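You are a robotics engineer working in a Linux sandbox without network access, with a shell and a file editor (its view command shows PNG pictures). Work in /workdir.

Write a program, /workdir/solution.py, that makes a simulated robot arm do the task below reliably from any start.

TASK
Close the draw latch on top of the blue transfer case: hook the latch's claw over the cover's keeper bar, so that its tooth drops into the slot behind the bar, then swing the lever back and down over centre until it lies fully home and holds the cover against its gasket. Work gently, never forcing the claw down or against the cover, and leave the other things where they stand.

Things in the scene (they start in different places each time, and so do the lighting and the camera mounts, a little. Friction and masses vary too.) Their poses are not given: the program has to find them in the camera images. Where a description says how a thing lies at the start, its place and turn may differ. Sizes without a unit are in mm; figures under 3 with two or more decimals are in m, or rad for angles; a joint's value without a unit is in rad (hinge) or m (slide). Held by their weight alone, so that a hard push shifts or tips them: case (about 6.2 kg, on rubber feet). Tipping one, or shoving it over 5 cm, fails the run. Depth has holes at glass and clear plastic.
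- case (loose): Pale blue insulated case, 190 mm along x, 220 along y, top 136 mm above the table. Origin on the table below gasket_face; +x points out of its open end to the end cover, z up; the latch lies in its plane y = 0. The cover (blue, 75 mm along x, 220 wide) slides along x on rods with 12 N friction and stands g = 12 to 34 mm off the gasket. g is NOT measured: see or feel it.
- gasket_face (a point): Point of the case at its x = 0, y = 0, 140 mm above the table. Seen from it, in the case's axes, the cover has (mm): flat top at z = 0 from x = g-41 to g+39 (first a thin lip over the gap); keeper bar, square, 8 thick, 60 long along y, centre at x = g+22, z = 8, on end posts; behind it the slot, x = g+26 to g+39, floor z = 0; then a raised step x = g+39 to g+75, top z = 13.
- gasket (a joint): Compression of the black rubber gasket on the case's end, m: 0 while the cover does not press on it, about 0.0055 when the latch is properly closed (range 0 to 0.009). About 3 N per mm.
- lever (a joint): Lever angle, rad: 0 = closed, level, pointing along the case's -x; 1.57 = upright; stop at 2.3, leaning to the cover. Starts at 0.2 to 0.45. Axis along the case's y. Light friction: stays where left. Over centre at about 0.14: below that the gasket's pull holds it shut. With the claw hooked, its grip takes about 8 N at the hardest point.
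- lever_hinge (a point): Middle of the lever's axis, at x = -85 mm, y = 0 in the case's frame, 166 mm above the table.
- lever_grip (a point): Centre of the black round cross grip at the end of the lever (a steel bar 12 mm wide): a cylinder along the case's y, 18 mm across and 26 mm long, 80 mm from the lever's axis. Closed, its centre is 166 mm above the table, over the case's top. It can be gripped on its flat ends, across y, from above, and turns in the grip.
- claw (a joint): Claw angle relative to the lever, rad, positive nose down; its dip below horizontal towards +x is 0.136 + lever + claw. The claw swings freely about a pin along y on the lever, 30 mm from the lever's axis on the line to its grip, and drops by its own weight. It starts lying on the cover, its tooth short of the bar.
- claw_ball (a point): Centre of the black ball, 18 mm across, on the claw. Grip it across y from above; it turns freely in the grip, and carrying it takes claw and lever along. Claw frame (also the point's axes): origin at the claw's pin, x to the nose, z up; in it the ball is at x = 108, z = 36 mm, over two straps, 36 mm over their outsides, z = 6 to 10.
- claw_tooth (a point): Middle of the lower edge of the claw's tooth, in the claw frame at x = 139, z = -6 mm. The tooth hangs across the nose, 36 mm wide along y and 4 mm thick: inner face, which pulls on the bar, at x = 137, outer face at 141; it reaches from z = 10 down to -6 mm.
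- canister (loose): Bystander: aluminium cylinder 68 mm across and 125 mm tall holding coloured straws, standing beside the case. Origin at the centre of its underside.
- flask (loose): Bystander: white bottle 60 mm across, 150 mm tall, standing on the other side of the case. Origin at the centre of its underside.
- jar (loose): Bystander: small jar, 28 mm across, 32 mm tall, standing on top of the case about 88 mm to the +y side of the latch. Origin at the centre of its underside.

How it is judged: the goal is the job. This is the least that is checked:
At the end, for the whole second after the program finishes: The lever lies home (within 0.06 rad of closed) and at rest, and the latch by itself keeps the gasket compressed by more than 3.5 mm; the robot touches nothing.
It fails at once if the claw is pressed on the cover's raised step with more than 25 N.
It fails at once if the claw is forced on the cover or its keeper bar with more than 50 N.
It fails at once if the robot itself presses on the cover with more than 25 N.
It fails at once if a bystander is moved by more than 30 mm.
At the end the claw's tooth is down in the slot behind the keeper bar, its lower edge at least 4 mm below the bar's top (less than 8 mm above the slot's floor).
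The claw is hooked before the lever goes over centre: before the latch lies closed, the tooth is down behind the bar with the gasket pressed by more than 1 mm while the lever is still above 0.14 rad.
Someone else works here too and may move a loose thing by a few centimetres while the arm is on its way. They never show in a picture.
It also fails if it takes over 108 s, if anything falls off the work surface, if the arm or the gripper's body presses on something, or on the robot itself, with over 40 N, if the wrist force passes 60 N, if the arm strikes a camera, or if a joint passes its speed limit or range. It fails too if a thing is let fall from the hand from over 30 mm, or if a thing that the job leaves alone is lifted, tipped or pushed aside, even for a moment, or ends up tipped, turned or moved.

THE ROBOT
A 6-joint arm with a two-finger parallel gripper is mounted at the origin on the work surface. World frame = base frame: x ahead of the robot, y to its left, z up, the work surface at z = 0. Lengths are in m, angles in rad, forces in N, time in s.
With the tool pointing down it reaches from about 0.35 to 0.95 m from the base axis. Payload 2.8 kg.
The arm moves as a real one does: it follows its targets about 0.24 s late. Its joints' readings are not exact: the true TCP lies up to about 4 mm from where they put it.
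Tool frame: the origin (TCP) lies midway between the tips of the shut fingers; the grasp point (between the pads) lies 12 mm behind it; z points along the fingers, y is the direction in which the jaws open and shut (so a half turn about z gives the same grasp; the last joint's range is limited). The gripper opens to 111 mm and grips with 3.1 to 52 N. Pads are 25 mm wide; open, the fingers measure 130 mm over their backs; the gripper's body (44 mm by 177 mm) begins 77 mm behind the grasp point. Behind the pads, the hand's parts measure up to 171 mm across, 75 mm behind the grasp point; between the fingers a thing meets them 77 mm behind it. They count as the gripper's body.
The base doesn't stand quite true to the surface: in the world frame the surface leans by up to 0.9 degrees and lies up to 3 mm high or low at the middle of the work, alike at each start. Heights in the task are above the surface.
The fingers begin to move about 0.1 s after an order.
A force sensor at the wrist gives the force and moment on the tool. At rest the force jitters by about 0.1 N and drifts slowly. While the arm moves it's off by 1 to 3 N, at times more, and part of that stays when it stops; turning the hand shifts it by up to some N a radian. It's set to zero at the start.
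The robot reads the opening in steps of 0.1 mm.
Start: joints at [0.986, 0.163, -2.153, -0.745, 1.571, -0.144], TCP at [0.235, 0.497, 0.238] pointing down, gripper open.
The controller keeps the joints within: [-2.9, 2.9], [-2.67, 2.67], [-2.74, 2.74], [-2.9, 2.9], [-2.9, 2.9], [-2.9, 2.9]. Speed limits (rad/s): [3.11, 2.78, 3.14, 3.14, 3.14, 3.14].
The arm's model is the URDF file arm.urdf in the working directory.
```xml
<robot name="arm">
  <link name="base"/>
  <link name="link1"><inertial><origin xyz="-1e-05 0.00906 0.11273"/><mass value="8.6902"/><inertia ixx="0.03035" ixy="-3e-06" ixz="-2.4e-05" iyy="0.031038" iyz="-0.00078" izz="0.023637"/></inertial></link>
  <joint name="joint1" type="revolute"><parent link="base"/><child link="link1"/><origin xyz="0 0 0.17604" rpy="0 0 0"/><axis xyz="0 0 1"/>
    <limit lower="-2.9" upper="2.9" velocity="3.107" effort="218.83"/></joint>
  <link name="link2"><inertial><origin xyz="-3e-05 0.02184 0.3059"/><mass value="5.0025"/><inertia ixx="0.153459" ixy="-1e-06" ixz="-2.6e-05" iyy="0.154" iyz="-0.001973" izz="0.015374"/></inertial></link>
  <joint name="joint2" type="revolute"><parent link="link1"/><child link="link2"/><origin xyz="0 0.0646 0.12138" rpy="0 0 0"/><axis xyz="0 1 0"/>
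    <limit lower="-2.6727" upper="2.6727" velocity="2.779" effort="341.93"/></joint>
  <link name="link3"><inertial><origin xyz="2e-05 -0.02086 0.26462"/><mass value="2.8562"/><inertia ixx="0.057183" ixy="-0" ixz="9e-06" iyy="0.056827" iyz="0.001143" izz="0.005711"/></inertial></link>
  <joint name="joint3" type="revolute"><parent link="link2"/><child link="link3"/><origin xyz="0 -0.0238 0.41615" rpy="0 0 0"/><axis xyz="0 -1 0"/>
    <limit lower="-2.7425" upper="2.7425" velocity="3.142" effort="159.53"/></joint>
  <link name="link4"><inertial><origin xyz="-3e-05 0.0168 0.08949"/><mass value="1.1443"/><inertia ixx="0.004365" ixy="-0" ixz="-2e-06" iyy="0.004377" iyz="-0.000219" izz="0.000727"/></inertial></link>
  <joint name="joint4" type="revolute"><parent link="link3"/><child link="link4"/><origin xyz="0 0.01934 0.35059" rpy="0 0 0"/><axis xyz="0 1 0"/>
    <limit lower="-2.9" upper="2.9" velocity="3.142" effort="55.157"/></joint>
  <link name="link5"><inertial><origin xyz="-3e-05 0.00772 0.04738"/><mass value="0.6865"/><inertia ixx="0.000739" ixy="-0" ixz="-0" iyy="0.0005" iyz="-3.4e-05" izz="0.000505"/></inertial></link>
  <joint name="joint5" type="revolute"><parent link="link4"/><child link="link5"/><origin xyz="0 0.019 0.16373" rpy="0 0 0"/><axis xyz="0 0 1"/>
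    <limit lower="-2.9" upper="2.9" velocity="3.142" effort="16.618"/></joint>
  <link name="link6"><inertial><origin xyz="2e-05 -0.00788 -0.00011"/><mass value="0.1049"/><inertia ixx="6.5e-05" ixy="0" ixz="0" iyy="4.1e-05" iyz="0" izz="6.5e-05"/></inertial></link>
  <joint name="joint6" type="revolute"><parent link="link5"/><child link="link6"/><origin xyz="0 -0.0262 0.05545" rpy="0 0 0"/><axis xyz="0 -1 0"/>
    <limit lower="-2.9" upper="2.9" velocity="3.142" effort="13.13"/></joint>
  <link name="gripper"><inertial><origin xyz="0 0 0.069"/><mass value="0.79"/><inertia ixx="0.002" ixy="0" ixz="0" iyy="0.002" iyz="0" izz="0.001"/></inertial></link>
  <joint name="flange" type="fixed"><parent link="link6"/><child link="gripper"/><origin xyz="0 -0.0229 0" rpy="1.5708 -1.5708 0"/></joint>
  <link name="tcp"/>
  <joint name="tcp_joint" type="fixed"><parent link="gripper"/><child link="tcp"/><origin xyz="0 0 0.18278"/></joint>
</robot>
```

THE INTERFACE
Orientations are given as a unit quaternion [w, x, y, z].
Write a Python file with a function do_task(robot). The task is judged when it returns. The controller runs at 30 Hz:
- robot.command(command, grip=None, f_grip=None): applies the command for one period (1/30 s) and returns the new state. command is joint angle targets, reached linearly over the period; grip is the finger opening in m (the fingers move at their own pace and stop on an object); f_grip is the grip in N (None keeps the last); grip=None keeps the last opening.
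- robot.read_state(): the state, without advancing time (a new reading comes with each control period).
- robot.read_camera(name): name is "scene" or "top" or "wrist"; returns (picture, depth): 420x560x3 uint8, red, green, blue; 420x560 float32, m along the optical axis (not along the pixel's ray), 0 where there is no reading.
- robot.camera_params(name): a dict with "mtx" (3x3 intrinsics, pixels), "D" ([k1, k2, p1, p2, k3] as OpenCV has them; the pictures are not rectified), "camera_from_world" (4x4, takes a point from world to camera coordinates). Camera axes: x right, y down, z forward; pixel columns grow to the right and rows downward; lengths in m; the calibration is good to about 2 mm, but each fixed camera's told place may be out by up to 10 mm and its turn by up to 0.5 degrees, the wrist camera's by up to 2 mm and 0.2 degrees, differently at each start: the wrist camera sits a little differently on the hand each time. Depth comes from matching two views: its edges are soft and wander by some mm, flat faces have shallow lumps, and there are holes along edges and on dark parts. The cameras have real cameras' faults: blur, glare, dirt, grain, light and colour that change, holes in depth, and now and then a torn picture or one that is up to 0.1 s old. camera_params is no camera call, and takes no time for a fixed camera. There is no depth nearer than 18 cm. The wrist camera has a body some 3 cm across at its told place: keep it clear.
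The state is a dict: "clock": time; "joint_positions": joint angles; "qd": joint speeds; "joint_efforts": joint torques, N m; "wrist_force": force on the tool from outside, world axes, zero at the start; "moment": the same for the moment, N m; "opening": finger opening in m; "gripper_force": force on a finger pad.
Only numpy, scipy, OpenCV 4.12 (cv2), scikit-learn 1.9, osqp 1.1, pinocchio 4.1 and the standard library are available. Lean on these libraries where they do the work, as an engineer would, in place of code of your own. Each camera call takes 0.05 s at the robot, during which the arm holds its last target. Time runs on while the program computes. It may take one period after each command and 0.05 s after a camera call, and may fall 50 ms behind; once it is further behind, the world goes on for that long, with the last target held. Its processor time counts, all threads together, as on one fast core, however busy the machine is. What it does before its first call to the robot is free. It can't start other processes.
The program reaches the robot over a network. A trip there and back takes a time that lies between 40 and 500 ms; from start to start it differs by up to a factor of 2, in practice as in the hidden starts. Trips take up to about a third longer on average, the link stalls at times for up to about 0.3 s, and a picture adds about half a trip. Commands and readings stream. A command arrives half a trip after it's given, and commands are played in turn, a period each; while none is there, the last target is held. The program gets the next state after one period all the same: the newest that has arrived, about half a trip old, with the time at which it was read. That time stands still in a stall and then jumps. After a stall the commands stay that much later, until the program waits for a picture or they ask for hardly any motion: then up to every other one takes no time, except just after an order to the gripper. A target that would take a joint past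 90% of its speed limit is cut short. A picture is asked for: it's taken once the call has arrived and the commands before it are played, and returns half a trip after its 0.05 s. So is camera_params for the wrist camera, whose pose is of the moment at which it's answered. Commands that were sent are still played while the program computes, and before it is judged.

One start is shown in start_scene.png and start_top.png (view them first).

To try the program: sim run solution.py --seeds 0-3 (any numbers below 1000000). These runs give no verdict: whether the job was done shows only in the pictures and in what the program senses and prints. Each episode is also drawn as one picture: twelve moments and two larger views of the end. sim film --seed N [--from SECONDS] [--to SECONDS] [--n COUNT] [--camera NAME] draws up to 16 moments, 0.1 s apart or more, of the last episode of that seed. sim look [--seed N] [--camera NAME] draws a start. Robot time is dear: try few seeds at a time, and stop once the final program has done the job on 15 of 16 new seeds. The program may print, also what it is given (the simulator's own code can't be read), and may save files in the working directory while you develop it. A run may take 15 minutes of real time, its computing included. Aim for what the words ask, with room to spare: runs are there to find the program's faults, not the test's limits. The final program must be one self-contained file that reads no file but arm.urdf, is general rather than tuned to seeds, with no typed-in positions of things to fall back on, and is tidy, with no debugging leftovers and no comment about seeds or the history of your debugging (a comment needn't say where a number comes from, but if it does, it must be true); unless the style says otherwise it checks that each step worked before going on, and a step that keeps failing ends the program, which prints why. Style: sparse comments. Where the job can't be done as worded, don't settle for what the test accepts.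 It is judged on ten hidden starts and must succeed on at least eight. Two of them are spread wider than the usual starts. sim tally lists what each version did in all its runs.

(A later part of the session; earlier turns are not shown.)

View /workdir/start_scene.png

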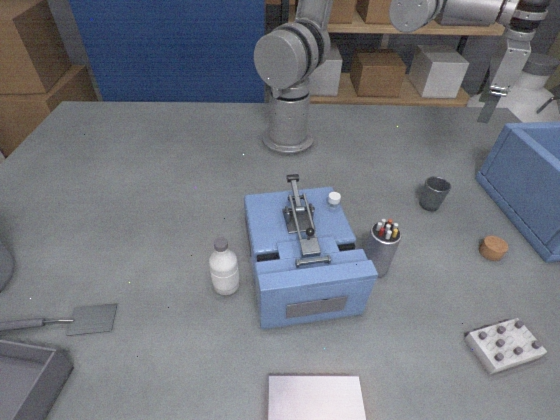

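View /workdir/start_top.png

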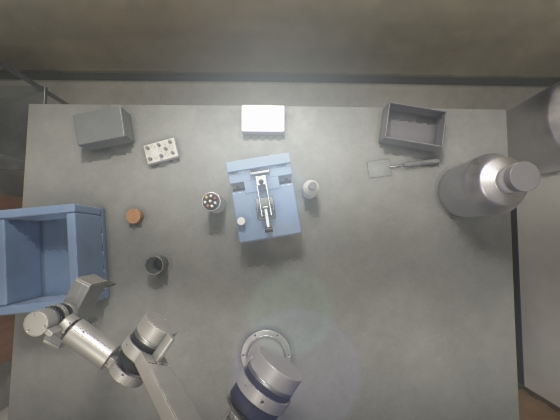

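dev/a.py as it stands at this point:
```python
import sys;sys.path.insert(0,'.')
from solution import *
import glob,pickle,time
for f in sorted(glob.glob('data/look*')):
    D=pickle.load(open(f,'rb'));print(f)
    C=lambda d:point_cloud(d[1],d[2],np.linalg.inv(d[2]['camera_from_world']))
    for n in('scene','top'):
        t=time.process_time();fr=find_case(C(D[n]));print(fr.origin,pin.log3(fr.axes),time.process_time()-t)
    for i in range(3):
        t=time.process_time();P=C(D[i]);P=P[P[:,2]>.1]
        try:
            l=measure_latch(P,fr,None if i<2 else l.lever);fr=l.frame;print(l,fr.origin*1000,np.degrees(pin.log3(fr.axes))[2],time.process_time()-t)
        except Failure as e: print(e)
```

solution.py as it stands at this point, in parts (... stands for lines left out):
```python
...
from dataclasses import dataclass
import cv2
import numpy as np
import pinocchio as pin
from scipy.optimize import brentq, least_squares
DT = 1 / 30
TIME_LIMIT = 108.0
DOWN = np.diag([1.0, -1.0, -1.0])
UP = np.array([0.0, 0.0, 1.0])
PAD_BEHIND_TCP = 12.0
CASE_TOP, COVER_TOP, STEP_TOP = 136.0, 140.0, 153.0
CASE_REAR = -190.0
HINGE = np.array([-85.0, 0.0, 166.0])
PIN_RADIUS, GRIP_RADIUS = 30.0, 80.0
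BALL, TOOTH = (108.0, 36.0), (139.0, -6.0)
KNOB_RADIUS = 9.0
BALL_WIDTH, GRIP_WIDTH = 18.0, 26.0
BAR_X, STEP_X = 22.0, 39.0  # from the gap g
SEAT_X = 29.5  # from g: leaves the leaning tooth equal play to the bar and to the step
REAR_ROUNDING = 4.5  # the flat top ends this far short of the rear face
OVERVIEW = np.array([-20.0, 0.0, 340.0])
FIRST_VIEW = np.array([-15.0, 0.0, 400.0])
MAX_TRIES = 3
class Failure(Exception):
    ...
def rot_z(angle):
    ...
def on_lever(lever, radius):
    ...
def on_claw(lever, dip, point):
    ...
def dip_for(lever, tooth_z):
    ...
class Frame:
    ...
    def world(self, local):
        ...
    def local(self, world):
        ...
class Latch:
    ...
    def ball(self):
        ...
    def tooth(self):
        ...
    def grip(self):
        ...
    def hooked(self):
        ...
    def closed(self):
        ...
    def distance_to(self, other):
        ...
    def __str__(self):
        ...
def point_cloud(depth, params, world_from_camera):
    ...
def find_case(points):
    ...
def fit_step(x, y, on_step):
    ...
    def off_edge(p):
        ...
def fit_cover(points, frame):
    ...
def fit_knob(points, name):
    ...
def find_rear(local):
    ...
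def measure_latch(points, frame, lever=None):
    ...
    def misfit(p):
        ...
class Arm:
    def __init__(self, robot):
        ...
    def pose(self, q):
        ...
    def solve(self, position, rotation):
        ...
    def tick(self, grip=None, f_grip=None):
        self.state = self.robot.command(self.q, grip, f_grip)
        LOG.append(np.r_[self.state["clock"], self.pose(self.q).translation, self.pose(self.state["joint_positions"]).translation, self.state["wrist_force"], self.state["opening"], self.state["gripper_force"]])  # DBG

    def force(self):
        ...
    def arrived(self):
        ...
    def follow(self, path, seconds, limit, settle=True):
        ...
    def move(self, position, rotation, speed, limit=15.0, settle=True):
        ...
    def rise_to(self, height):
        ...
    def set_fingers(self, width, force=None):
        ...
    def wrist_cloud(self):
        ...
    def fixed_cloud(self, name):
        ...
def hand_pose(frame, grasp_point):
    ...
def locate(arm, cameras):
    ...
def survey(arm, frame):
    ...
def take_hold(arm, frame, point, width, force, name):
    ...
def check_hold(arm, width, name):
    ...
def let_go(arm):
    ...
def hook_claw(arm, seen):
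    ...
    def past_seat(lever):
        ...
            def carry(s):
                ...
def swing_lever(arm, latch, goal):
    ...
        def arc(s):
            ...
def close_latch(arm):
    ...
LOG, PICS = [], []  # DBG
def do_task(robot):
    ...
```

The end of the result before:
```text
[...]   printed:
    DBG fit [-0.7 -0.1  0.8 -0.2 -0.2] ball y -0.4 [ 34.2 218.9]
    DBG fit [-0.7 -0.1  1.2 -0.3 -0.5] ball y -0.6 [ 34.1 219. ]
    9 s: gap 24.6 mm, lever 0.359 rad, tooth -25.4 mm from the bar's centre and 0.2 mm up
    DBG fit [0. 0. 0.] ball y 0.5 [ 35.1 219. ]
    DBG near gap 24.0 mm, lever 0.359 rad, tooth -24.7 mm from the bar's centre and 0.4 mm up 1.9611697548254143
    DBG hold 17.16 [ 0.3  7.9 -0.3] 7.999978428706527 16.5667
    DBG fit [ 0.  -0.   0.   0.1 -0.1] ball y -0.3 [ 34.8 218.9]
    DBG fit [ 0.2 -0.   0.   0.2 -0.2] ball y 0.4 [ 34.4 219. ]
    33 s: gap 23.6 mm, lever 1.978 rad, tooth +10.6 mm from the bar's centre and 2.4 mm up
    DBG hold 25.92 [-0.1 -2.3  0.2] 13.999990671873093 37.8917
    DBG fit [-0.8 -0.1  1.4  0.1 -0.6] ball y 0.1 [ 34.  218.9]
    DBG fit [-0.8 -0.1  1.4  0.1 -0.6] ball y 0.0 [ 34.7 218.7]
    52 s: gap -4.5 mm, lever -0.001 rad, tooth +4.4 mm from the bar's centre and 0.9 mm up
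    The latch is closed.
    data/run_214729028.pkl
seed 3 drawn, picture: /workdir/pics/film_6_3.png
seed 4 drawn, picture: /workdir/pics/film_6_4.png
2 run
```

```bash
cd /workdir; cat > dev/log.py <<'E'
import sys,pickle,numpy as np
np.set_printoptions(precision=1,suppress=True,linewidth=200,floatmode='fixed')
L,P=pickle.load(open(sys.argv[1],'rb'));a,b=map(float,sys.argv[2:4]);n=int(sys.argv[4])
for r in L[(L[:,0]>a)&(L[:,0]<b)][::n]: print('%.2f'%r[0],r[1:4]*1000,r[4:7]*1000,r[7:10],'%.1f %.1f'%(r[10]*1000,r[11]))
E
python3 dev/log.py data/run_214734509.pkl 15 21 4; echo;python3 dev/log.py data/run_214734509.pkl 50 54.5 4; echo; python3 dev/log.py data/run_214729028.pkl 15 27 5;echo; python3 dev/log.py data/run_214729028.pkl 36 47.5 5
```

View /workdir/pics/film_6_4.png

```text
15.03 [655.3  81.8 177.1] [655.2  82.2 177.1] [-0.3 -0.2 -0.6] 44.0 0.0
15.15 [655.3  81.8 177.1] [655.2  82.2 177.1] [-0.1 -0.2 -0.4] 44.0 0.0
15.29 [655.3  81.8 177.1] [655.2  82.2 177.1] [-0.1 -0.3 -0.3] 44.0 0.0
15.43 [655.3  81.8 177.1] [655.2  82.2 177.1] [-0.1 -0.3 -0.5] 44.0 0.0
15.57 [655.3  81.8 177.1] [655.2  82.2 177.1] [-0.2 -0.3 -0.4] 44.0 0.0
15.70 [655.3  81.8 177.1] [655.2  82.2 177.1] [-0.1 -0.3 -0.5] 44.0 0.0
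15.83 [655.3  81.8 177.1] [655.2  82.2 177.1] [ 0.0 -0.4 -0.6] 44.0 0.0
15.97 [655.3  81.8 177.1] [655.2  82.2 177.1] [-0.4 -0.3 -0.6] 37.3 0.0
16.09 [655.3  81.8 177.1] [655.2  82.2 177.1] [-0.2 -0.3 -0.6] 22.7 0.0
16.22 [655.3  81.8 177.1] [655.2  82.3 177.1] [-1.3  1.4 -0.2] 17.2 8.0
16.36 [655.3  81.8 177.1] [655.2  82.2 177.1] [-1.3  1.3 -0.2] 17.2 8.0
16.50 [655.3  81.8 177.1] [655.2  82.3 177.1] [-1.2  1.4 -0.2] 17.2 8.0
16.63 [655.2  81.7 177.8] [655.2  82.3 177.1] [-1.2  1.4 -0.2] 17.2 8.0
16.77 [655.0  81.6 179.1] [655.2  82.3 177.1] [-1.2  1.4 -0.2] 17.2 8.0
16.88 [654.8  81.5 181.1] [655.2  82.3 177.1] [-1.3  1.3 -0.4] 17.2 8.0
17.03 [654.5  81.3 183.4] [655.2  82.3 177.1] [-1.1  1.5 -0.3] 17.2 8.0
17.16 [654.1  81.1 185.9] [655.2  82.3 177.1] [-1.1  1.5 -0.4] 17.2 8.0
17.30 [653.6  80.9 188.3] [655.1  82.3 177.1] [0.8 1.4 0.1] 17.2 8.0
17.43 [653.2  80.6 190.4] [653.9  81.6 178.5] [ 0.0  1.4 -0.9] 17.2 8.0
17.57 [652.9  80.5 191.8] [653.1  81.1 182.6] [-0.4  1.5 -1.1] 17.2 8.0
17.69 [652.8  80.4 192.6] [652.4  80.8 185.4] [ 1.0  0.5 -0.4] 17.2 8.0
17.82 [652.7  80.3 192.7] [651.7  80.5 187.3] [ 0.2  0.5 -1.7] 17.2 8.0
17.96 [652.7  80.3 192.7] [651.6  80.3 189.2] [-3.8 -1.1 -2.0] 17.2 8.0
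18.10 [652.7  80.3 192.7] [651.7  80.2 190.7] [-5.7 -0.5 -2.3] 17.2 8.0
18.23 [652.7  80.3 192.7] [651.8  80.3 191.4] [-4.6 -0.3 -2.2] 17.2 8.0
18.34 [652.7  80.3 192.7] [651.9  80.3 191.7] [-4.6  0.3 -2.0] 17.2 8.0
18.50 [652.7  80.3 192.7] [651.9  80.3 191.7] [-4.6  0.2 -2.1] 17.2 8.0
18.62 [652.7  80.3 192.7] [651.9  80.3 191.7] [-4.4  0.1 -2.1] 17.2 8.0
18.77 [652.7  80.3 192.7] [651.9  80.3 191.7] [-4.5  0.2 -1.9] 17.2 8.0
18.89 [652.7  80.3 192.7] [651.9  80.3 191.8] [-4.4  0.1 -2.1] 17.2 8.0
19.03 [652.7  80.3 192.7] [651.9  80.3 191.7] [-4.5 -0.0 -1.8] 17.2 8.0
19.17 [652.7  80.3 192.7] [651.9  80.3 191.7] [-4.3  0.0 -2.1] 17.2 8.0
19.30 [652.8  80.4 192.7] [651.9  80.3 191.7] [-4.5  0.2 -2.0] 17.2 8.0
19.43 [652.9  80.5 192.8] [651.9  80.3 191.7] [-4.4 -0.1 -2.0] 17.2 8.0
19.57 [653.3  80.7 192.9] [651.9  80.3 191.7] [-4.6  0.2 -2.2] 17.2 8.0
19.70 [653.8  81.0 193.1] [651.9  80.3 191.7] [-4.3  0.1 -2.0] 17.2 8.0
19.82 [654.5  81.4 193.4] [651.9  80.3 191.7] [-4.3  0.1 -2.1] 17.2 8.0
19.97 [655.4  81.9 193.7] [652.3  80.4 192.2] [-5.8  1.8 -1.5] 17.2 8.0
20.10 [656.5  82.6 194.0] [652.6  80.4 192.5] [-6.2  2.8 -2.4] 17.2 8.0
20.23 [657.9  83.3 194.4] [653.2  80.6 193.0] [-7.4  4.3 -1.9] 17.2 8.0
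20.36 [659.4  84.3 194.7] [654.0  80.8 193.9] [-8.4  6.3 -2.1] 17.2 8.0
20.50 [661.2  85.3 195.1] [655.1  81.2 195.0] [-9.3  8.6 -1.9] 17.2 8.0
20.62 [658.9  83.8 194.8] [656.4  81.5 196.2] [-10.1  10.9  -2.4] 17.3 8.0
20.77 [655.9  81.9 194.4] [658.1  81.8 198.0] [-11.5  11.7  -2.3] 18.4 8.0
20.89 [654.3  80.9 194.2] [659.8  81.7 199.8] [-9.9 12.1 -1.1] 20.0 8.0

50.04 [661.7  86.2 179.1] [661.7  86.3 179.1] [ 0.6  0.7 -0.4] 17.2 8.0
50.17 [661.7  86.2 179.5] [661.7  86.3 179.1] [ 0.7  0.7 -0.3] 17.2 8.0
50.31 [661.6  86.2 180.7] [661.7  86.3 179.1] [ 0.7  0.8 -0.2] 17.2 8.0
50.43 [661.5  86.1 182.6] [661.7  86.3 179.1] [ 0.5  0.9 -0.2] 17.2 8.0
50.57 [661.4  86.0 184.9] [661.7  86.3 179.1] [ 0.5  0.8 -0.3] 17.2 8.0
50.71 [661.2  85.9 187.4] [661.7  86.3 179.1] [ 0.6  0.8 -0.1] 17.2 8.0
50.83 [660.9  85.8 189.9] [661.7  86.3 179.1] [ 0.6  0.8 -0.2] 17.2 8.0
50.98 [660.7  85.7 192.1] [660.3  85.9 179.4] [ 2.8 -2.4 -0.9] 17.2 8.0
51.11 [660.5  85.5 193.7] [659.4  85.4 182.7] [ 1.8 -2.4 -0.2] 17.2 8.0
51.22 [660.3  85.5 194.7] [659.2  85.2 185.7] [-1.3 -4.5 -1.7] 17.2 8.0
51.37 [660.3  85.4 194.9] [659.7  85.3 189.4] [-1.9 -2.3 -1.5] 17.2 8.0
51.51 [660.3  85.4 194.9] [660.0  85.3 191.9] [-2.2 -0.9 -1.9] 17.2 8.0
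51.63 [660.3  85.4 194.9] [660.1  85.3 193.6] [-2.8 -0.4 -1.9] 17.2 8.0
51.77 [660.3  85.4 194.9] [660.2  85.4 194.4] [-2.4 -0.5 -1.6] 17.2 8.0
51.91 [660.3  85.5 194.9] [660.2  85.5 194.7] [-2.6 -0.4 -1.6] 17.2 8.0
52.04 [660.6  85.6 195.0] [660.2  85.5 194.7] [-2.6 -0.5 -1.8] 17.2 8.0
52.17 [660.9  85.8 195.0] [660.3  85.5 194.8] [-2.6 -0.1 -1.5] 17.2 8.0
52.31 [661.5  86.1 195.1] [660.3  85.5 194.9] [-2.8 -0.1 -1.5] 17.2 8.0
52.44 [662.2  86.5 195.2] [660.4  85.5 195.0] [-3.3  0.5 -1.6] 17.2 8.0
52.58 [663.0  87.0 195.4] [660.8  85.6 195.4] [-3.4  1.4 -1.8] 17.2 8.0
52.69 [664.0  87.6 195.5] [661.2  85.7 195.8] [-4.2  2.1 -1.7] 17.2 8.0
52.84 [665.2  88.3 195.7] [662.0  85.9 196.6] [-4.8  3.5 -1.5] 17.2 8.0
52.98 [666.4  89.0 195.8] [662.8  86.2 197.4] [-5.9  5.6 -1.3] 17.2 8.0
53.10 [667.8  89.8 195.9] [663.7  86.4 198.3] [-7.0  7.5 -1.2] 17.2 8.0
53.22 [667.0  89.2 196.4] [664.6  86.7 199.3] [-7.5  9.2 -1.7] 17.2 8.0
53.36 [664.7  87.5 197.1] [665.9  87.1 200.6] [-9.1 12.1 -0.9] 17.3 8.0
53.50 [663.0  86.2 197.7] [667.2  87.3 200.6] [-9.6 12.6 -1.7] 17.9 8.0
53.64 [663.0  86.2 197.7] [667.5  87.3 200.4] [-9.3 12.7 -1.5] 18.2 8.0
53.77 [663.0  86.2 197.7] [667.5  87.7 200.4] [-9.3 12.5 -1.5] 17.6 8.0
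53.91 [663.0  86.2 197.7] [667.3  87.1 200.2] [-0.3 -0.6 -0.5] 24.2 0.0
54.03 [663.0  86.2 197.7] [665.3  86.7 199.1] [-0.5 -0.8 -0.7] 38.9 0.0
54.17 [663.0  86.2 197.7] [664.1  86.5 198.6] [ 0.0 -0.5  0.3] 53.3 0.0
54.30 [663.0  86.2 197.7] [663.5  86.4 198.1] [ 0.4 -0.7  0.0] 54.8 0.0
54.43 [663.0  86.2 197.7] [663.3  86.3 197.8] [ 0.3 -0.4 -0.2] 55.0 0.0

15.02 [691.6  18.9 173.6] [691.5  19.2 179.2] [ 0.4  0.5 -0.3] 44.0 0.0
15.20 [691.6  18.9 173.6] [691.6  19.1 175.4] [ 0.7  0.5 -0.1] 44.0 0.0
15.36 [691.6  18.9 173.6] [691.6  19.0 174.1] [ 0.5  0.7 -0.2] 44.0 0.0
15.53 [691.6  18.9 173.6] [691.7  19.0 174.0] [0.4 0.8 0.2] 44.0 0.0
15.70 [691.6  18.9 173.6] [691.7  19.0 173.8] [0.3 0.9 0.1] 44.0 0.0
15.87 [691.6  18.9 173.6] [691.6  18.8 173.7] [0.6 0.6 0.4] 44.0 0.0
16.02 [691.6  18.9 173.6] [691.6  18.1 173.7] [ 0.2  0.8 -0.0] 42.0 0.0
16.18 [691.6  18.9 173.6] [691.6  18.1 173.7] [0.3 1.1 0.2] 24.7 0.0
16.36 [691.6  18.9 173.6] [691.7  18.8 173.7] [ 1.7  8.8 -0.3] 17.2 8.0
16.53 [691.6  18.9 173.6] [691.7  18.8 173.7] [ 1.8  8.7 -0.2] 17.2 8.0
16.69 [691.6  18.9 174.0] [691.7  18.7 173.6] [1.6 8.7 0.0] 17.2 8.0
16.86 [691.4  18.9 175.6] [691.7  18.7 173.7] [ 2.0  8.7 -0.1] 17.2 8.0
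17.02 [691.1  18.9 178.1] [691.7  18.7 173.7] [ 1.6  8.7 -0.2] 17.2 8.0
17.19 [690.6  19.0 181.1] [691.7  18.7 173.7] [ 1.9  8.7 -0.2] 17.2 8.0
17.36 [690.0  19.1 184.1] [691.7  18.7 173.7] [ 1.8  8.8 -0.3] 17.2 8.0
17.52 [689.5  19.1 186.6] [691.7  18.7 173.7] [ 1.8  8.8 -0.3] 17.2 8.0
17.68 [689.1  19.2 188.3] [691.0  18.8 174.9] [ 2.8  9.1 -0.3] 17.2 8.0
17.85 [688.9  19.2 188.9] [690.2  18.9 177.9] [ 1.9  9.3 -0.2] 17.2 8.0
18.02 [688.9  19.2 188.9] [689.5  18.9 180.4] [ 2.1  9.1 -0.1] 17.2 8.0
18.20 [688.9  19.2 188.9] [689.1  19.0 182.2] [ 2.4  8.9 -0.6] 17.2 8.0
18.35 [688.9  19.2 188.9] [688.9  19.0 182.9] [ 2.4  8.8 -0.8] 17.2 8.0
18.52 [688.9  19.2 188.9] [688.8  19.0 183.1] [ 2.5  8.7 -0.6] 17.2 8.0
18.68 [688.9  19.2 188.9] [688.8  19.0 183.1] [ 2.6  9.0 -0.6] 17.2 8.0
18.86 [688.9  19.2 188.9] [688.8  19.0 183.1] [ 2.6  9.0 -0.4] 17.2 8.0
19.03 [688.9  19.2 188.9] [688.8  19.0 183.1] [ 2.6  8.9 -0.2] 17.2 8.0
19.19 [688.9  19.2 188.9] [688.8  19.0 183.1] [ 2.7  9.1 -0.6] 17.2 8.0
19.36 [688.9  19.2 188.9] [688.8  19.0 183.1] [ 2.5  9.1 -0.7] 17.2 8.0
19.52 [689.2  19.2 189.0] [688.8  19.0 183.1] [ 2.6  8.9 -0.6] 17.2 8.0
19.68 [689.8  19.1 189.2] [688.8  19.0 183.1] [ 2.6  8.9 -0.4] 17.2 8.0
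19.86 [690.9  18.9 189.6] [688.8  19.0 183.1] [ 2.6  9.1 -0.5] 17.2 8.0
20.02 [692.5  18.7 190.0] [688.8  19.0 183.1] [ 2.6  9.1 -0.4] 17.2 8.0
20.18 [694.6  18.5 190.5] [688.4  19.0 182.7] [ 3.2  9.3 -0.1] 17.2 8.0
20.37 [697.2  18.1 190.9] [688.0  19.1 182.4] [ 0.6  9.5 -0.9] 17.2 8.0
20.52 [700.3  17.7 191.4] [688.5  19.0 182.9] [-3.7  9.9 -2.1] 17.2 8.0
20.69 [703.8  17.3 191.8] [691.0  18.8 185.5] [-2.9  8.9 -1.4] 17.2 8.0
20.86 [707.5  16.8 192.1] [694.2  18.5 188.0] [-2.0  8.0 -1.0] 17.2 8.0
21.02 [711.5  16.3 192.4] [697.2  18.2 188.2] [-3.0  7.5 -0.9] 17.2 8.0
21.19 [715.3  15.8 192.5] [700.7  17.8 188.7] [-2.2  6.8 -0.8] 17.2 8.0
21.36 [718.9  15.4 192.6] [704.5  17.5 189.1] [-2.1  5.9 -0.7] 17.2 8.0
21.52 [722.2  15.0 192.6] [709.3  17.0 190.4] [-2.0  4.6 -0.8] 17.2 8.0
21.70 [724.9  14.6 192.6] [714.5  16.4 191.9] [-1.5  3.7 -0.3] 17.2 8.0
21.85 [727.0  14.4 192.5] [718.1  15.9 192.3] [-1.8  4.8 -0.5] 17.2 8.0
22.02 [728.5  14.2 192.4] [721.5  15.2 192.5] [ 0.1  7.8 -0.3] 17.2 8.0
22.20 [729.3  14.1 192.4] [724.6  14.8 192.5] [-0.1  6.8 -0.7] 17.2 8.0
22.36 [729.5  14.0 192.4] [726.7  14.6 192.4] [ 0.1  6.9 -0.7] 17.2 8.0
22.52 [729.5  14.0 192.4] [728.2  14.4 192.4] [-0.3  7.0 -0.7] 17.2 8.0
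22.69 [729.5  14.0 192.4] [729.2  14.3 192.3] [-0.2  6.7 -0.8] 17.2 8.0
22.85 [729.5  14.0 192.4] [729.5  14.2 192.3] [-0.4  6.9 -0.7] 17.2 8.0
23.01 [729.5  14.0 192.4] [729.6  14.2 192.3] [-0.1  6.8 -0.6] 17.2 8.0
23.18 [729.5  14.0 192.4] [729.7  14.2 192.4] [-0.2  6.8 -0.7] 17.2 8.0
23.37 [729.5  14.0 192.4] [729.7  14.2 192.4] [-0.3  6.5 -0.6] 17.2 8.0
23.52 [729.5  14.0 192.4] [729.7  14.2 192.4] [-0.2  6.8 -0.4] 17.2 8.0
23.69 [729.5  14.0 192.4] [729.7  14.2 192.4] [-0.2  6.7 -0.7] 17.2 8.0
23.87 [729.5  14.0 192.3] [729.7  14.2 192.4] [-0.1  6.7 -0.6] 17.2 8.0
24.03 [729.6  14.0 192.0] [729.7  14.2 192.4] [-0.3  6.6 -0.5] 17.2 8.0
24.19 [729.6  14.0 191.2] [729.7  14.2 192.4] [ 0.1  6.7 -0.5] 17.2 8.0
24.35 [729.8  14.0 190.1] [729.7  14.2 192.4] [-0.1  6.7 -0.4] 17.2 8.0
24.53 [729.9  14.0 188.7] [729.7  14.2 192.4] [-0.3  6.6 -0.4] 17.2 8.0
24.69 [730.0  14.0 187.1] [729.5  14.2 191.2] [ 3.2  7.2 -0.2] 17.2 8.0
24.85 [730.1  14.0 185.3] [729.3  14.2 189.9] [3.1 6.6 0.3] 17.2 8.0
25.02 [730.2  14.0 183.5] [729.1  14.3 188.3] [2.7 5.8 0.0] 17.2 8.0
25.18 [730.3  14.0 181.8] [729.0  14.3 186.5] [ 0.5  7.2 -0.3] 17.2 8.0
25.37 [730.3  14.0 180.2] [729.6  14.2 185.0] [-0.1  6.7 -0.3] 17.2 8.0
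25.52 [730.3  14.0 179.0] [730.1  14.2 183.9] [-0.2  6.4 -0.3] 17.2 8.0
25.69 [730.3  14.0 178.0] [730.7  14.1 182.7] [ 0.2  6.7 -0.2] 17.2 8.0
25.85 [730.3  14.0 177.4] [731.2  14.1 181.8] [ 0.3  6.5 -0.2] 17.2 8.0
26.02 [730.3  14.0 177.3] [731.7  14.0 180.9] [-0.0  6.9  0.1] 17.2 8.0
26.18 [730.3  14.0 177.3] [732.0  14.0 180.3] [0.2 6.7 0.2] 17.2 8.0
26.36 [730.3  14.0 177.3] [732.3  14.0 179.8] [-0.5  6.8 -0.2] 17.2 8.0
26.52 [730.3  14.0 177.3] [732.3  14.0 179.7] [-0.8  6.6 -0.2] 17.2 8.0
26.70 [730.3  14.0 177.3] [732.4  14.0 179.7] [-1.0  6.8 -0.3] 17.2 8.0
26.86 [730.3  14.0 177.3] [732.4  14.0 179.7] [-0.8  6.6  0.1] 17.2 8.0

36.02 [638.6  25.7 224.8] [638.4  25.8 241.1] [1.0 0.7 0.3] 52.0 0.0
36.18 [638.6  25.7 223.9] [638.5  25.8 234.7] [ 0.6  1.2 -0.1] 52.0 0.0
36.35 [638.6  25.7 223.9] [638.5  25.8 229.1] [0.3 1.4 0.3] 52.0 0.0
36.52 [638.6  25.7 223.9] [638.5  25.8 225.6] [ 0.0  1.0 -0.2] 52.0 0.0
36.68 [638.6  25.7 223.9] [638.6  25.8 224.4] [0.3 1.0 0.1] 52.0 0.0
36.85 [638.6  25.7 223.9] [638.6  25.8 224.3] [ 0.5  0.9 -0.3] 52.0 0.0
37.02 [638.6  25.7 223.9] [638.6  25.8 224.1] [ 0.5  1.1 -0.1] 52.0 0.0
37.19 [638.6  25.7 223.9] [638.6  25.8 224.0] [ 0.6  0.8 -0.3] 52.0 0.0
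37.27 [638.6  25.7 223.9] [638.6  25.8 224.0] [ 0.3  1.0 -0.0] 52.0 0.0
37.52 [638.6  25.7 223.9] [638.6  25.8 224.0] [ 0.5  0.8 -0.2] 31.7 0.0
37.68 [638.6  25.7 223.9] [638.6  25.7 224.0] [ 0.0 -1.2  0.1] 25.9 14.0
37.86 [638.6  25.7 223.9] [638.6  25.7 224.0] [-0.1 -1.3  0.1] 25.9 14.0
38.02 [638.5  25.7 224.0] [638.6  25.7 223.9] [-0.0 -1.4  0.1] 25.9 14.0
38.18 [637.9  25.8 224.2] [638.6  25.7 224.0] [ 0.1 -1.3  0.2] 25.9 14.0
38.36 [637.0  25.9 224.6] [638.6  25.7 223.9] [ 0.2 -1.2  0.0] 25.9 14.0
38.52 [635.6  26.1 225.2] [638.6  25.7 224.0] [-0.0 -1.3 -0.0] 25.9 14.0
38.68 [633.8  26.3 225.8] [638.5  25.7 223.9] [ 2.1 -1.6  5.5] 25.9 14.0
38.86 [631.6  26.6 226.5] [638.5  25.8 223.9] [ 4.1 -1.7 10.7] 25.9 14.0
39.02 [629.0  26.9 227.3] [638.3  25.7 223.9] [ 7.0 -1.7 13.8] 25.9 14.0
39.18 [626.0  27.3 228.1] [636.6  25.9 224.5] [ 7.4 -0.8 12.3] 25.9 14.0
39.34 [622.6  27.8 228.8] [634.5  26.2 225.1] [ 7.4 -0.9 12.0] 25.9 14.0
39.52 [618.9  28.2 229.5] [631.6  26.5 225.9] [ 6.9 -0.8 12.6] 25.9 14.0
39.69 [614.7  28.8 230.0] [628.5  26.8 226.6] [ 6.5 -0.1 11.9] 25.9 14.0
39.85 [610.3  29.4 230.2] [625.3  27.2 227.2] [ 6.0  0.9 12.2] 25.9 14.0
40.02 [605.5  30.0 230.3] [621.6  27.6 227.7] [9.5 1.0 9.0] 25.9 14.0
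40.17 [600.5  30.6 230.0] [617.8  28.0 228.2] [9.4 1.9 9.2] 25.9 14.0
40.35 [595.4  31.3 229.3] [613.2  28.5 228.6] [ 8.9  2.0 10.1] 25.9 14.0
40.51 [590.0  32.0 228.3] [608.9  29.0 228.7] [8.2 2.5 9.4] 25.9 14.0
40.69 [584.6  32.7 226.8] [605.1  29.5 228.6] [ 8.1  4.1 11.3] 25.9 14.0
40.85 [579.2  33.4 225.0] [600.8  30.0 228.3] [ 7.3  4.7 11.4] 25.9 14.0
41.02 [573.9  34.1 222.7] [595.7  30.5 227.6] [ 6.2  6.1 13.1] 25.9 14.0
41.18 [568.6  34.7 220.0] [590.4  31.1 226.6] [ 5.0  7.0 14.0] 25.9 14.0
41.35 [563.6  35.4 216.8] [585.1  31.7 225.1] [ 4.8  7.3 15.7] 25.9 14.0
41.51 [558.8  36.0 213.3] [579.9  32.3 223.2] [ 3.0  9.2 16.2] 25.8 14.0
41.69 [554.3  36.6 209.5] [573.9  33.2 220.4] [-0.5  6.5 16.9] 25.8 14.0
41.86 [550.1  37.2 205.4] [568.5  33.9 217.2] [-1.9  5.8 17.7] 25.8 14.0
42.02 [546.4  37.7 201.1] [563.4  34.5 213.7] [-3.7  5.9 16.8] 25.8 14.0
42.18 [543.0  38.1 196.6] [558.2  35.1 209.6] [-3.9  4.8 14.5] 25.8 14.0
42.35 [540.0  38.5 192.0] [553.4  35.8 205.3] [-1.2  5.2  9.1] 25.8 14.0
42.51 [537.4  38.8 187.5] [549.4  36.2 201.9] [ 8.1  4.0 -0.9] 25.8 14.0
42.67 [535.2  39.1 182.9] [546.2  36.6 199.3] [17.7  2.9 -8.9] 25.8 14.0
42.86 [533.4  39.4 178.5] [543.2  37.0 196.1] [10.0  3.6 -0.4] 25.8 14.0
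43.00 [532.0  39.6 174.2] [540.4  37.4 192.2] [1.0 2.5 5.0] 25.8 14.0
43.18 [530.8  39.7 170.2] [537.0  37.9 186.5] [-4.1  1.2  6.6] 25.8 14.0
43.35 [530.0  39.8 166.5] [534.7  38.2 181.7] [-4.8  1.2  6.4] 25.8 14.0
43.51 [529.3  39.9 163.0] [532.9  38.4 177.4] [-4.8  0.9  5.6] 25.8 14.0
43.68 [528.9  40.0 159.9] [531.3  38.6 172.8] [-4.4  1.6  5.0] 25.8 14.0
43.86 [528.6  40.0 157.2] [530.1  38.8 168.5] [-4.5  0.2  3.4] 25.8 14.0
44.02 [528.5  40.0 154.9] [529.3  38.9 164.7] [-4.5 -0.6  3.5] 25.7 14.0
44.18 [528.4  40.1 153.0] [528.6  39.0 161.4] [-4.3 -0.8  3.4] 25.7 14.0
44.35 [528.3  40.1 151.5] [528.2  39.1 158.4] [-4.9 -0.5  2.4] 25.7 14.0
44.52 [528.3  40.1 150.5] [527.9  39.1 155.7] [-4.2 -1.2  1.9] 25.7 14.0
44.68 [528.3  40.1 149.9] [527.8  39.1 153.6] [-4.2 -1.6  1.6] 25.7 14.0
44.86 [528.3  40.1 149.7] [527.7  39.2 151.7] [-4.5 -1.7  1.1] 25.7 14.0
45.01 [528.3  40.1 149.7] [527.6  39.2 150.6] [-4.6 -1.5  0.9] 25.7 14.0
45.18 [528.3  40.1 149.7] [527.6  39.2 149.6] [-4.4 -1.6  0.7] 25.7 14.0
45.34 [528.3  40.1 149.7] [527.6  39.2 149.2] [-4.5 -1.9  0.8] 25.7 14.0
45.52 [528.3  40.1 149.7] [527.6  39.2 149.1] [-4.4 -1.7  0.7] 25.7 14.0
45.67 [528.3  40.1 149.7] [527.6  39.2 149.1] [-4.5 -2.0  1.0] 25.7 14.0
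45.85 [528.3  40.1 149.7] [527.6  39.2 149.1] [-4.5 -2.0  1.0] 25.7 14.0
46.02 [528.3  40.1 149.7] [527.6  39.2 149.1] [-4.3 -1.7  1.0] 25.7 14.0
46.19 [528.3  40.1 149.7] [527.6  39.2 149.1] [-4.7 -1.8  1.0] 25.7 14.0
46.34 [528.3  40.1 149.7] [527.6  39.2 149.1] [-4.7 -2.0  0.9] 25.7 14.0
46.52 [528.3  40.1 149.7] [527.6  39.2 149.1] [-4.4 -1.8  0.7] 25.7 14.0
46.68 [528.3  40.1 149.7] [527.6  39.2 149.1] [-3.2 -1.6  0.2] 25.9 5.5
46.83 [528.3  40.1 149.7] [527.8  39.4 149.3] [0.6 1.2 0.0] 40.1 0.0
47.02 [528.3  40.1 149.7] [527.9  40.3 149.4] [0.1 0.9 0.1] 54.5 0.0
47.18 [528.3  40.1 149.7] [527.9  40.4 149.4] [ 0.3  0.8 -0.1] 55.0 0.0
47.35 [528.3  40.1 151.9] [527.9  40.2 149.4] [ 0.1  0.7 -0.2] 55.0 0.0
```

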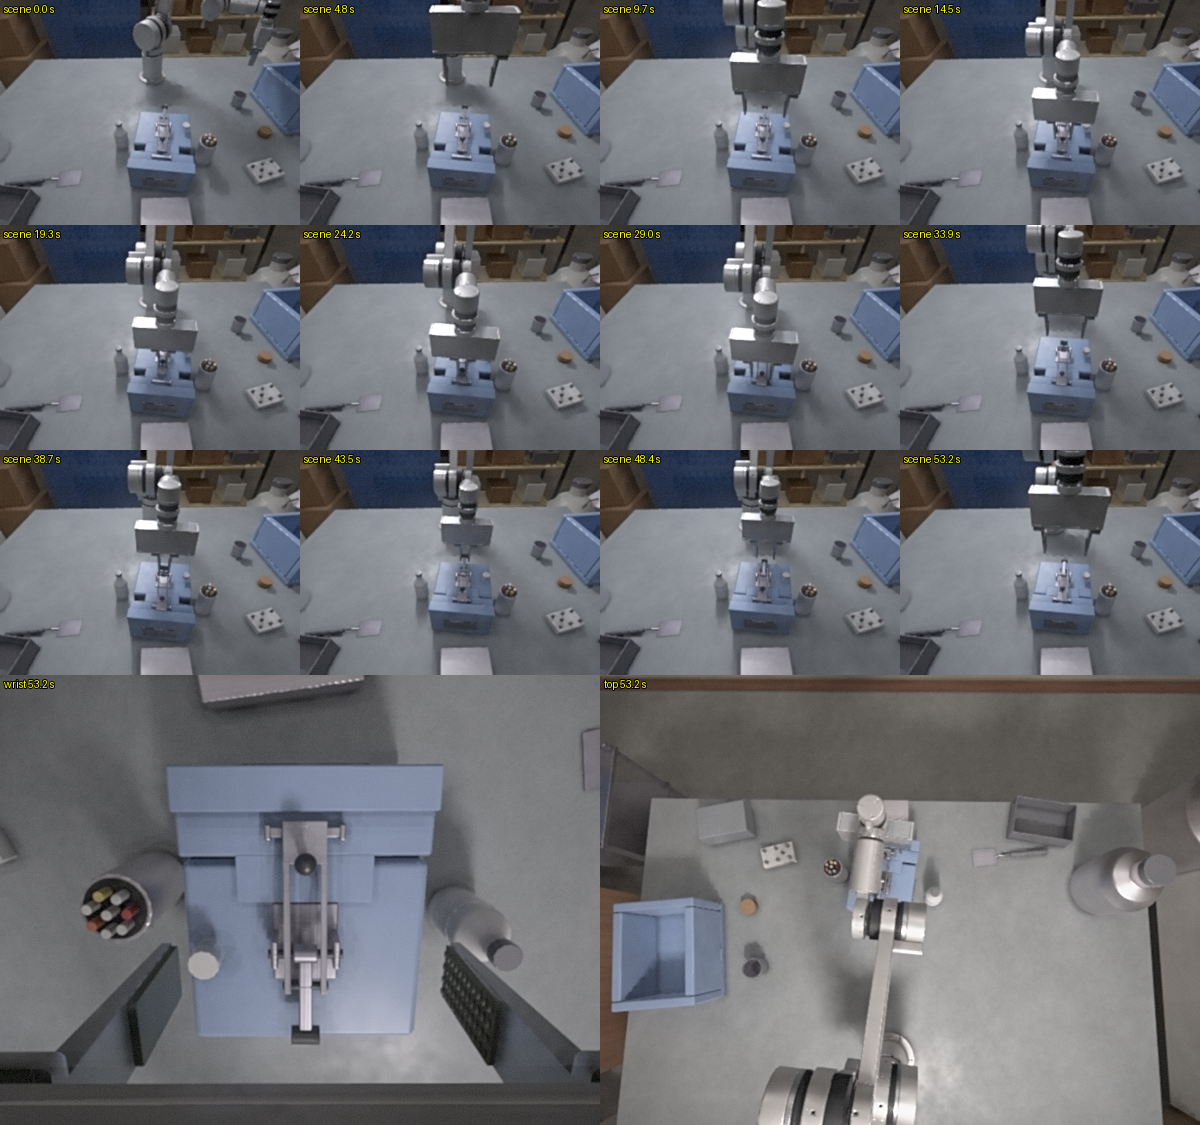

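```bash
cd /workdir; cat dev/base.py - > dev/ident.py <<'E'
def do_task(robot):
    a=Arm(robot); p,R0=a.fk(a.q); a.move(p+[0,0,.12],R0,1); a.move(np.array([.62,.05,.33]),DOWN,3); a.hold(1.5)
    q0=a.q.copy(); L=[]
    def go(d,T,H):
        qa=a.q.copy(); n=int(T/DT)
        for i in range(1,n+1+int(H/DT)):
            a.q=qa+d*min(1,i/n); s=robot.command(a.q); L.append(np.r_[s['clock'],a.q-q0,s['joint_positions']-q0,s['joint_efforts'],s['wrist_force']])
    one=np.ones(6)
    go(one*.02,2,1.5); go(-one*.02,2,1.5); go(one*.004,.1,2); go(-one*.004,.1,2); go(one*.06,1.5,1);go(-one*.06,1.5,1)
    np.save('data/ident.npy',np.array(L))
E
sim run dev/ident.py --seeds 3
cat > dev/plot.py <<'E'
import numpy as np,cv2
def plot(rows,name,W=1600,H=170):
    out=[]
    for title,curves in rows:
        im=np.full((H,W,3),255,'u1'); t0=min(c[0].min() for c in curves);t1=max(c[0].max() for c in curves)
        lo=min(c[1].min() for c in curves);hi=max(c[1].max() for c in curves)+1e-9
        Y=lambda y:H-8-(y-lo)/(hi-lo)*(H-16)
        for t in range(int(t0)+1,int(t1)+1):
            x=int((t-t0)/(t1-t0)*W);cv2.line(im,(x,0),(x,H),(225,)*3);cv2.putText(im,str(t),(x,H-2),0,.35,(90,)*3)
        cv2.line(im,(0,int(Y(0))),(W,int(Y(0))),(180,)*3)
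        for (t,y),c in zip(curves,[(0,0,220),(0,150,0),(220,0,0),(0,0,0),(200,0,200),(0,180,220)]):
            cv2.polylines(im,[np.c_[(t-t0)/(t1-t0)*W,Y(y)].astype(np.int32)],False,c,1,cv2.LINE_AA)
        cv2.putText(im,f'{title} [{lo:.2f},{hi:.2f}]',(5,14),0,.5,(0,0,0));im[-1]=0;out.append(im)
    cv2.imwrite(name,np.vstack(out))
E
cat > dev/a.py <<'E'
from plot import *
L=np.load('data/ident.npy');t=L[:,0];r=[]
for j in range(6):
    r.append((f'q{j+1} mrad',[(t,L[:,1+j]*1e3),(t,L[:,7+j]*1e3)]))
for j in range(3): r.append((f'tau{j+1}',[(t,L[:,13+j])]))
plot(r,'m.png')
E
python3 dev/a.py
```

View /workdir/m.png

```text
seed 3: ran (23.13 s)
  peaks (forces smoothed over 0.04 s; joint_speed as a share of its limit): {'wrist_N': 0.91, 'joint_speed': 0.23}
seed 3 drawn, picture: /workdir/pics/film_7_3.png
1 run
```

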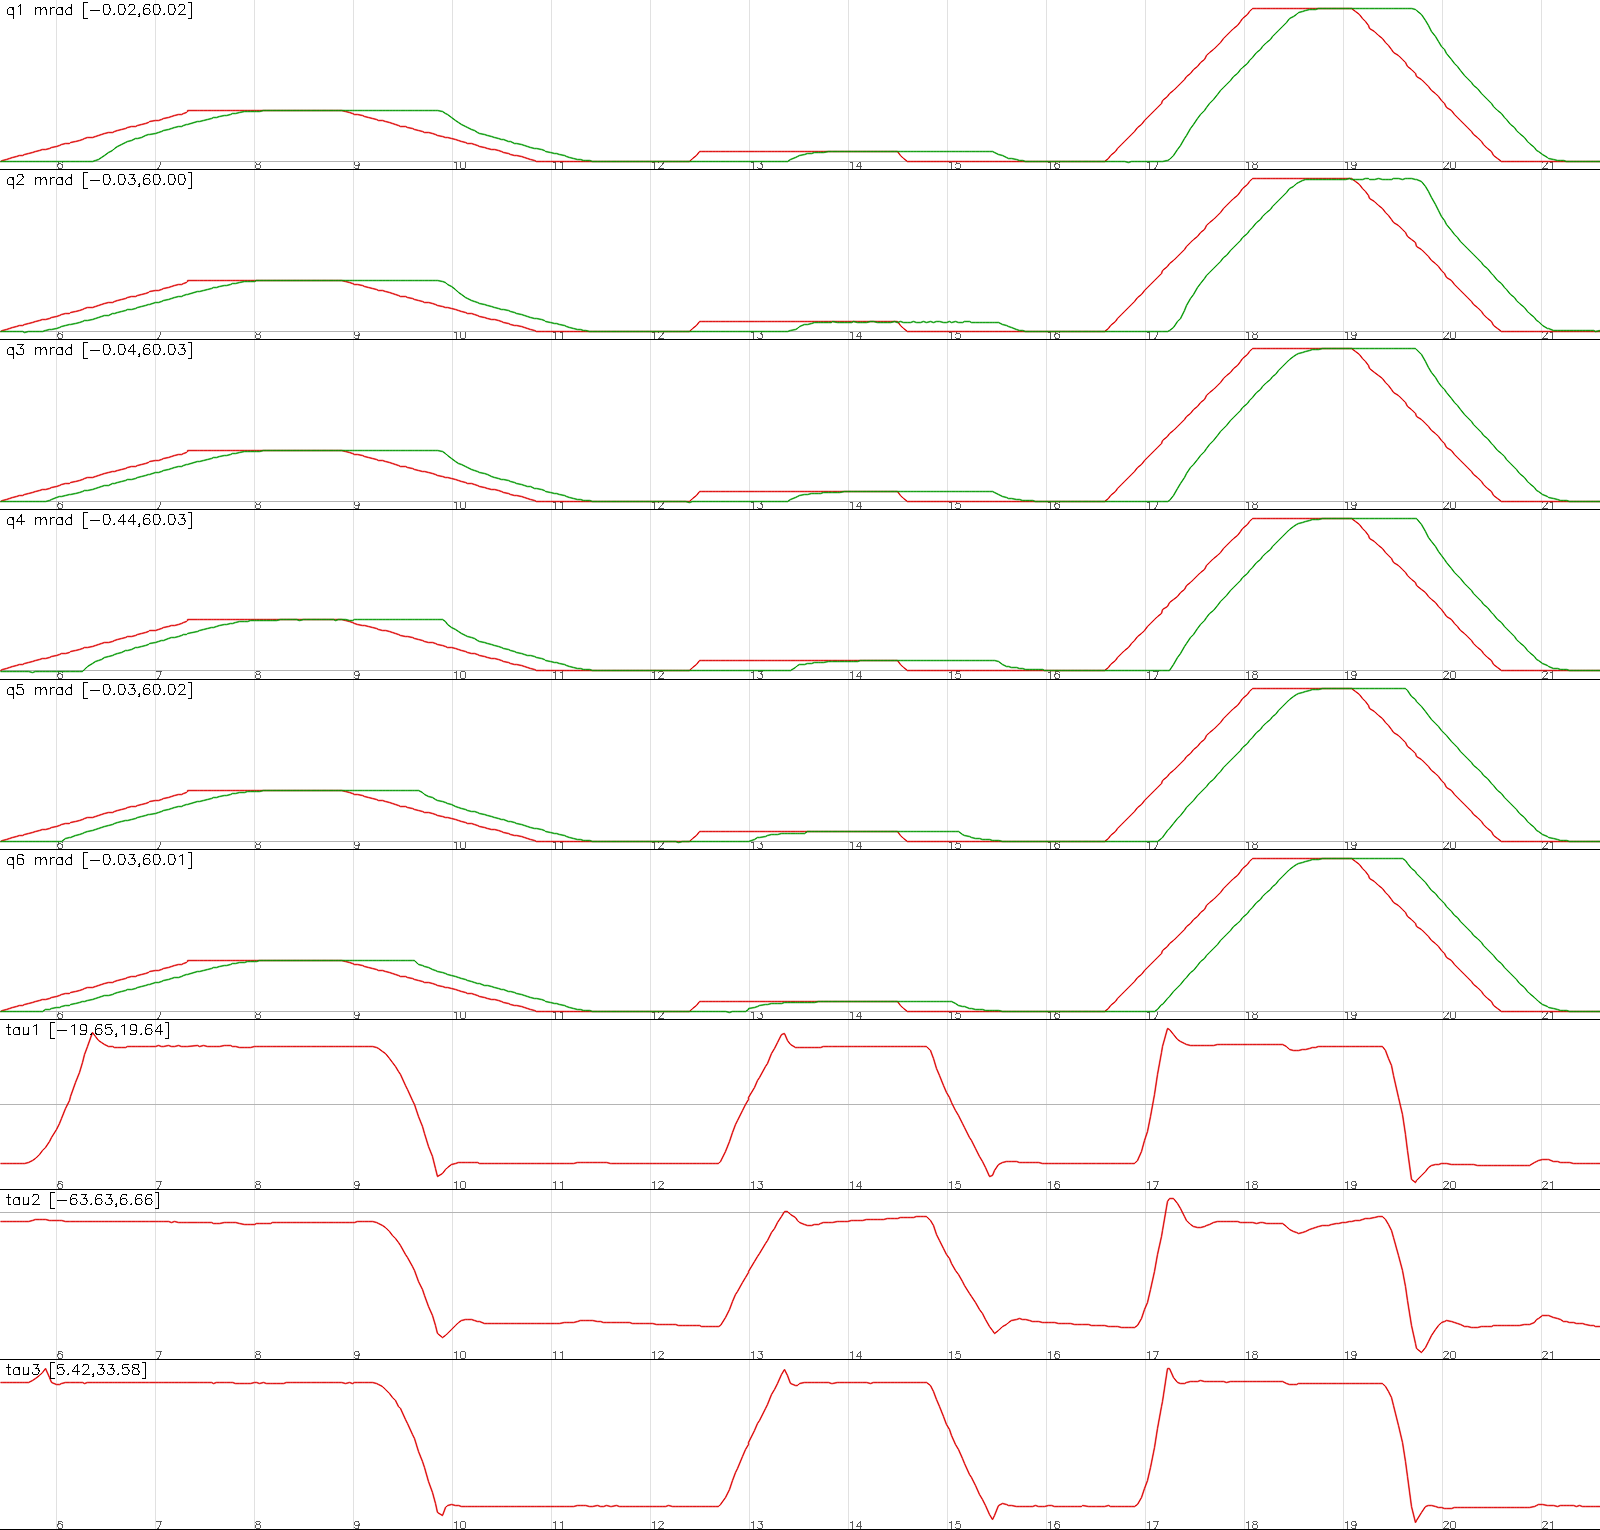

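```bash
cd /workdir; cat > dev/a.py <<'E'
import numpy as np
np.set_printoptions(precision=2,suppress=True,linewidth=200)
L=np.load('data/ident.npy');t=L[:,0]
for r in L[(t>12.3)&(t<13.7)]: print('%.3f'%r[0],r[1]*1e3,r[7:13]*1e3,r[13:19])
print(L[(t>8)&(t<9),13:19].mean(0)-L[(t>11.5)&(t<12.3),13:19].mean(0))
E
python3 dev/a.py
sed -i 's/self.state\["gripper_force"\]\])  # DBG/self.state["gripper_force"], self.q, self.state["joint_positions"], self.state["joint_efforts"], self.state["moment"]])  # DBG/' solution.py; sim run solution.py --seeds 4 | grep -v "DBG fit"
```

```text
12.317 0.0 [ 0.05  0.08 -0.02 -0.01  0.03 -0.02] [-14.83 -51.39   8.33  -8.49  -0.93  -0.7 ]
12.350 0.0 [ 0.05  0.08  0.02 -0.01 -0.   -0.01] [-14.87 -51.43   8.32  -8.48  -0.92  -0.72]
12.392 0.0 [ 0.03  0.08 -0.04 -0.03  0.03  0.01] [-14.86 -51.55   8.28  -8.51  -0.93  -0.68]
12.425 1.3333333333333321 [ 0.01  0.07 -0.04 -0.01  0.04  0.01] [-14.84 -51.63   8.33  -8.46  -0.93  -0.71]
12.458 2.6666666666666643 [ 0.02  0.09  0.02 -0.02 -0.01  0.02] [-14.86 -51.63   8.31  -8.48  -0.93  -0.72]
12.492 4.0000000000000036 [ 0.03  0.06 -0.   -0.    0.01 -0.01] [-14.88 -51.71   8.32  -8.5   -0.97  -0.71]
12.517 4.0000000000000036 [ 0.05  0.1  -0.01 -0.02 -0.01  0.  ] [-14.85 -51.8    8.33  -8.5   -0.91  -0.7 ]
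12.558 4.0000000000000036 [ 0.02  0.09  0.01 -0.01 -0.    0.01] [-14.85 -51.84   8.32  -8.5   -0.92  -0.71]
12.583 4.0000000000000036 [ 0.02  0.1   0.02  0.02 -0.   -0.01] [-14.87 -51.87   8.32  -8.51  -0.91  -0.71]
12.625 4.0000000000000036 [ 0.02  0.11 -0.01  0.01 -0.    0.02] [-14.86 -51.99   8.33  -8.49  -0.94  -0.75]
12.658 4.0000000000000036 [ 0.02  0.11 -0.   -0.02  0.05 -0.02] [-14.86 -52.03   8.31  -8.5   -0.92  -0.69]
12.683 4.0000000000000036 [ 0.06  0.09 -0.01 -0.01 -0.01 -0.  ] [-14.83 -52.07   8.29  -8.51  -0.92  -0.71]
12.708 4.0000000000000036 [ 0.03  0.09 -0.01 -0.02 -0.01 -0.01] [-14.4  -51.42   8.54  -8.42  -0.89  -0.68]
12.758 4.0000000000000036 [ 0.02  0.08  0.   -0.02  0.03  0.01] [-11.84 -47.82   9.89  -8.09  -0.79  -0.55]
12.792 4.0000000000000036 [ 0.02  0.09  0.01  0.01 -0.   -0.03] [ -9.22 -44.03  11.45  -7.64  -0.53  -0.34]
12.825 4.0000000000000036 [ 0.02  0.11  0.04  0.01 -0.01 -0.01] [ -6.91 -40.57  13.02  -7.13  -0.31  -0.12]
12.858 4.0000000000000036 [ 0.02  0.07 -0.01  0.    0.01  0.01] [ -4.94 -37.45  14.5   -6.62  -0.01   0.16]
12.875 4.0000000000000036 [ 0.02  0.09 -0.    0.01  0.01 -0.01] [ -3.99 -36.03  15.21  -6.31   0.09   0.32]
12.925 4.0000000000000036 [ 0.02  0.09  0.01  0.02  0.01 -0.02] [ -1.48 -31.99  17.31  -5.56   0.5    0.73]
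12.958 4.0000000000000036 [ 0.03  0.08 -0.01  0.01 -0.    0.16] [  0.15 -29.41  18.65  -5.09   0.74   0.83]
12.983 4.0000000000000036 [ 0.02  0.1   0.01 -0.01 -0.01  0.92] [  1.36 -27.48  19.64  -4.7    0.96   0.68]
12.992 4.0000000000000036 [ 0.01  0.11 -0.02  0.01  0.02  1.15] [  1.8  -26.85  19.97  -4.6    1.     0.69]
13.050 4.0000000000000036 [ 0.02  0.09 -0.03  0.01  0.89  1.81] [  4.56 -22.38  22.18  -3.81   0.93   0.71]
13.083 4.0000000000000036 [0.03 0.1  0.04 0.   1.59 2.2 ] [  6.17 -19.91  23.49  -3.34   0.9    0.72]
13.100 4.0000000000000036 [0.02 0.1  0.01 0.01 1.72 2.36] [  6.98 -18.6   24.06  -3.08   0.89   0.69]
13.158 4.0000000000000036 [ 0.03  0.1  -0.02  0.01  2.26  2.77] [  9.81 -14.24  26.24  -2.31   0.93   0.71]
13.175 4.0000000000000036 [ 0.03  0.12 -0.   -0.01  2.39  2.87] [ 10.65 -12.96  26.86  -2.11   0.91   0.74]
13.225 4.0000000000000036 [ 0.02  0.08  0.02 -0.02  2.73  3.11] [13.11 -9.16 28.71 -1.46  0.93  0.74]
13.250 4.0000000000000036 [ 0.04  0.12  0.02 -0.    2.89  3.23] [14.33 -7.3  29.61 -1.17  0.96  0.71]
13.283 4.0000000000000036 [ 0.03  0.08 -0.03 -0.01  3.06  3.32] [15.96 -4.72 30.83 -0.71  0.95  0.72]
13.325 4.0000000000000036 [ 0.03  0.09  0.01 -0.01  3.22  3.43] [18.02 -1.59 32.37 -0.17  0.96  0.73]
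13.350 4.0000000000000036 [0.05 0.09 0.03 0.01 3.31 3.51] [18.35  0.35 33.25  0.14  0.91  0.72]
13.383 4.0000000000000036 [0.36 0.15 0.27 0.   3.31 3.61] [16.46  0.68 32.22  0.58  1.    0.72]
13.417 4.0000000000000036 [0.89 0.45 0.99 0.14 3.29 3.65] [15.37 -0.65 30.74  0.4   1.02  0.72]
13.458 4.0000000000000036 [1.58 1.08 1.9  1.43 3.28 3.69] [14.79 -2.43 30.33 -0.28  1.06  0.72]
13.483 4.0000000000000036 [1.98 1.52 2.23 1.97 3.29 3.74] [14.62 -3.45 30.44 -0.33  1.12  0.76]
13.508 4.0000000000000036 [2.32 1.95 2.51 2.31 3.35 3.76] [14.54 -4.3  30.66 -0.3   1.12  0.69]
13.558 4.0000000000000036 [2.91 2.71 2.85 2.66 3.41 3.82] [14.56 -5.47 30.89 -0.23  1.06  0.71]
13.583 4.0000000000000036 [3.11 3.02 2.96 2.83 3.93 3.8 ] [14.58 -5.71 30.9  -0.23  0.86  0.72]
13.625 4.0000000000000036 [3.37 3.46 3.12 3.02 4.08 3.86] [14.63 -5.78 30.92 -0.26  0.88  0.71]
13.650 4.0000000000000036 [3.5  3.57 3.27 3.12 4.08 3.85] [14.67 -5.65 30.92 -0.25  0.88  0.72]
13.692 4.0000000000000036 [3.7  3.76 3.39 3.28 4.08 3.88] [14.74 -5.27 30.92 -0.23  0.9   0.72]
[29.76 45.94 22.53  8.28  1.88  1.42]
seed 4: ran (53.17 s, 0.07 s of it while the program computed)
  peaks (forces smoothed over 0.04 s; joint_speed as a share of its limit): {'wrist_N': 21.47, 'joint_speed': 0.21}
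  printed:
    9 s: gap 24.6 mm, lever 0.359 rad, tooth -25.4 mm from the bar's centre and 0.2 mm up
    DBG near gap 24.0 mm, lever 0.359 rad, tooth -24.7 mm from the bar's centre and 0.4 mm up 1.9611697548254143
    DBG hold 17.16 [ 0.3  7.9 -0.3] 7.999978428706527 16.5667
    33 s: gap 23.6 mm, lever 1.978 rad, tooth +10.6 mm from the bar's centre and 2.4 mm up
    DBG hold 25.92 [-0.1 -2.3  0.2] 13.999990671873093 37.8917
    52 s: gap -4.5 mm, lever -0.001 rad, tooth +4.4 mm from the bar's centre and 0.9 mm up
    The latch is closed.
    data/run_214836988.pkl
seed 4 drawn, picture: /workdir/pics/film_8_4.png
1 run
```

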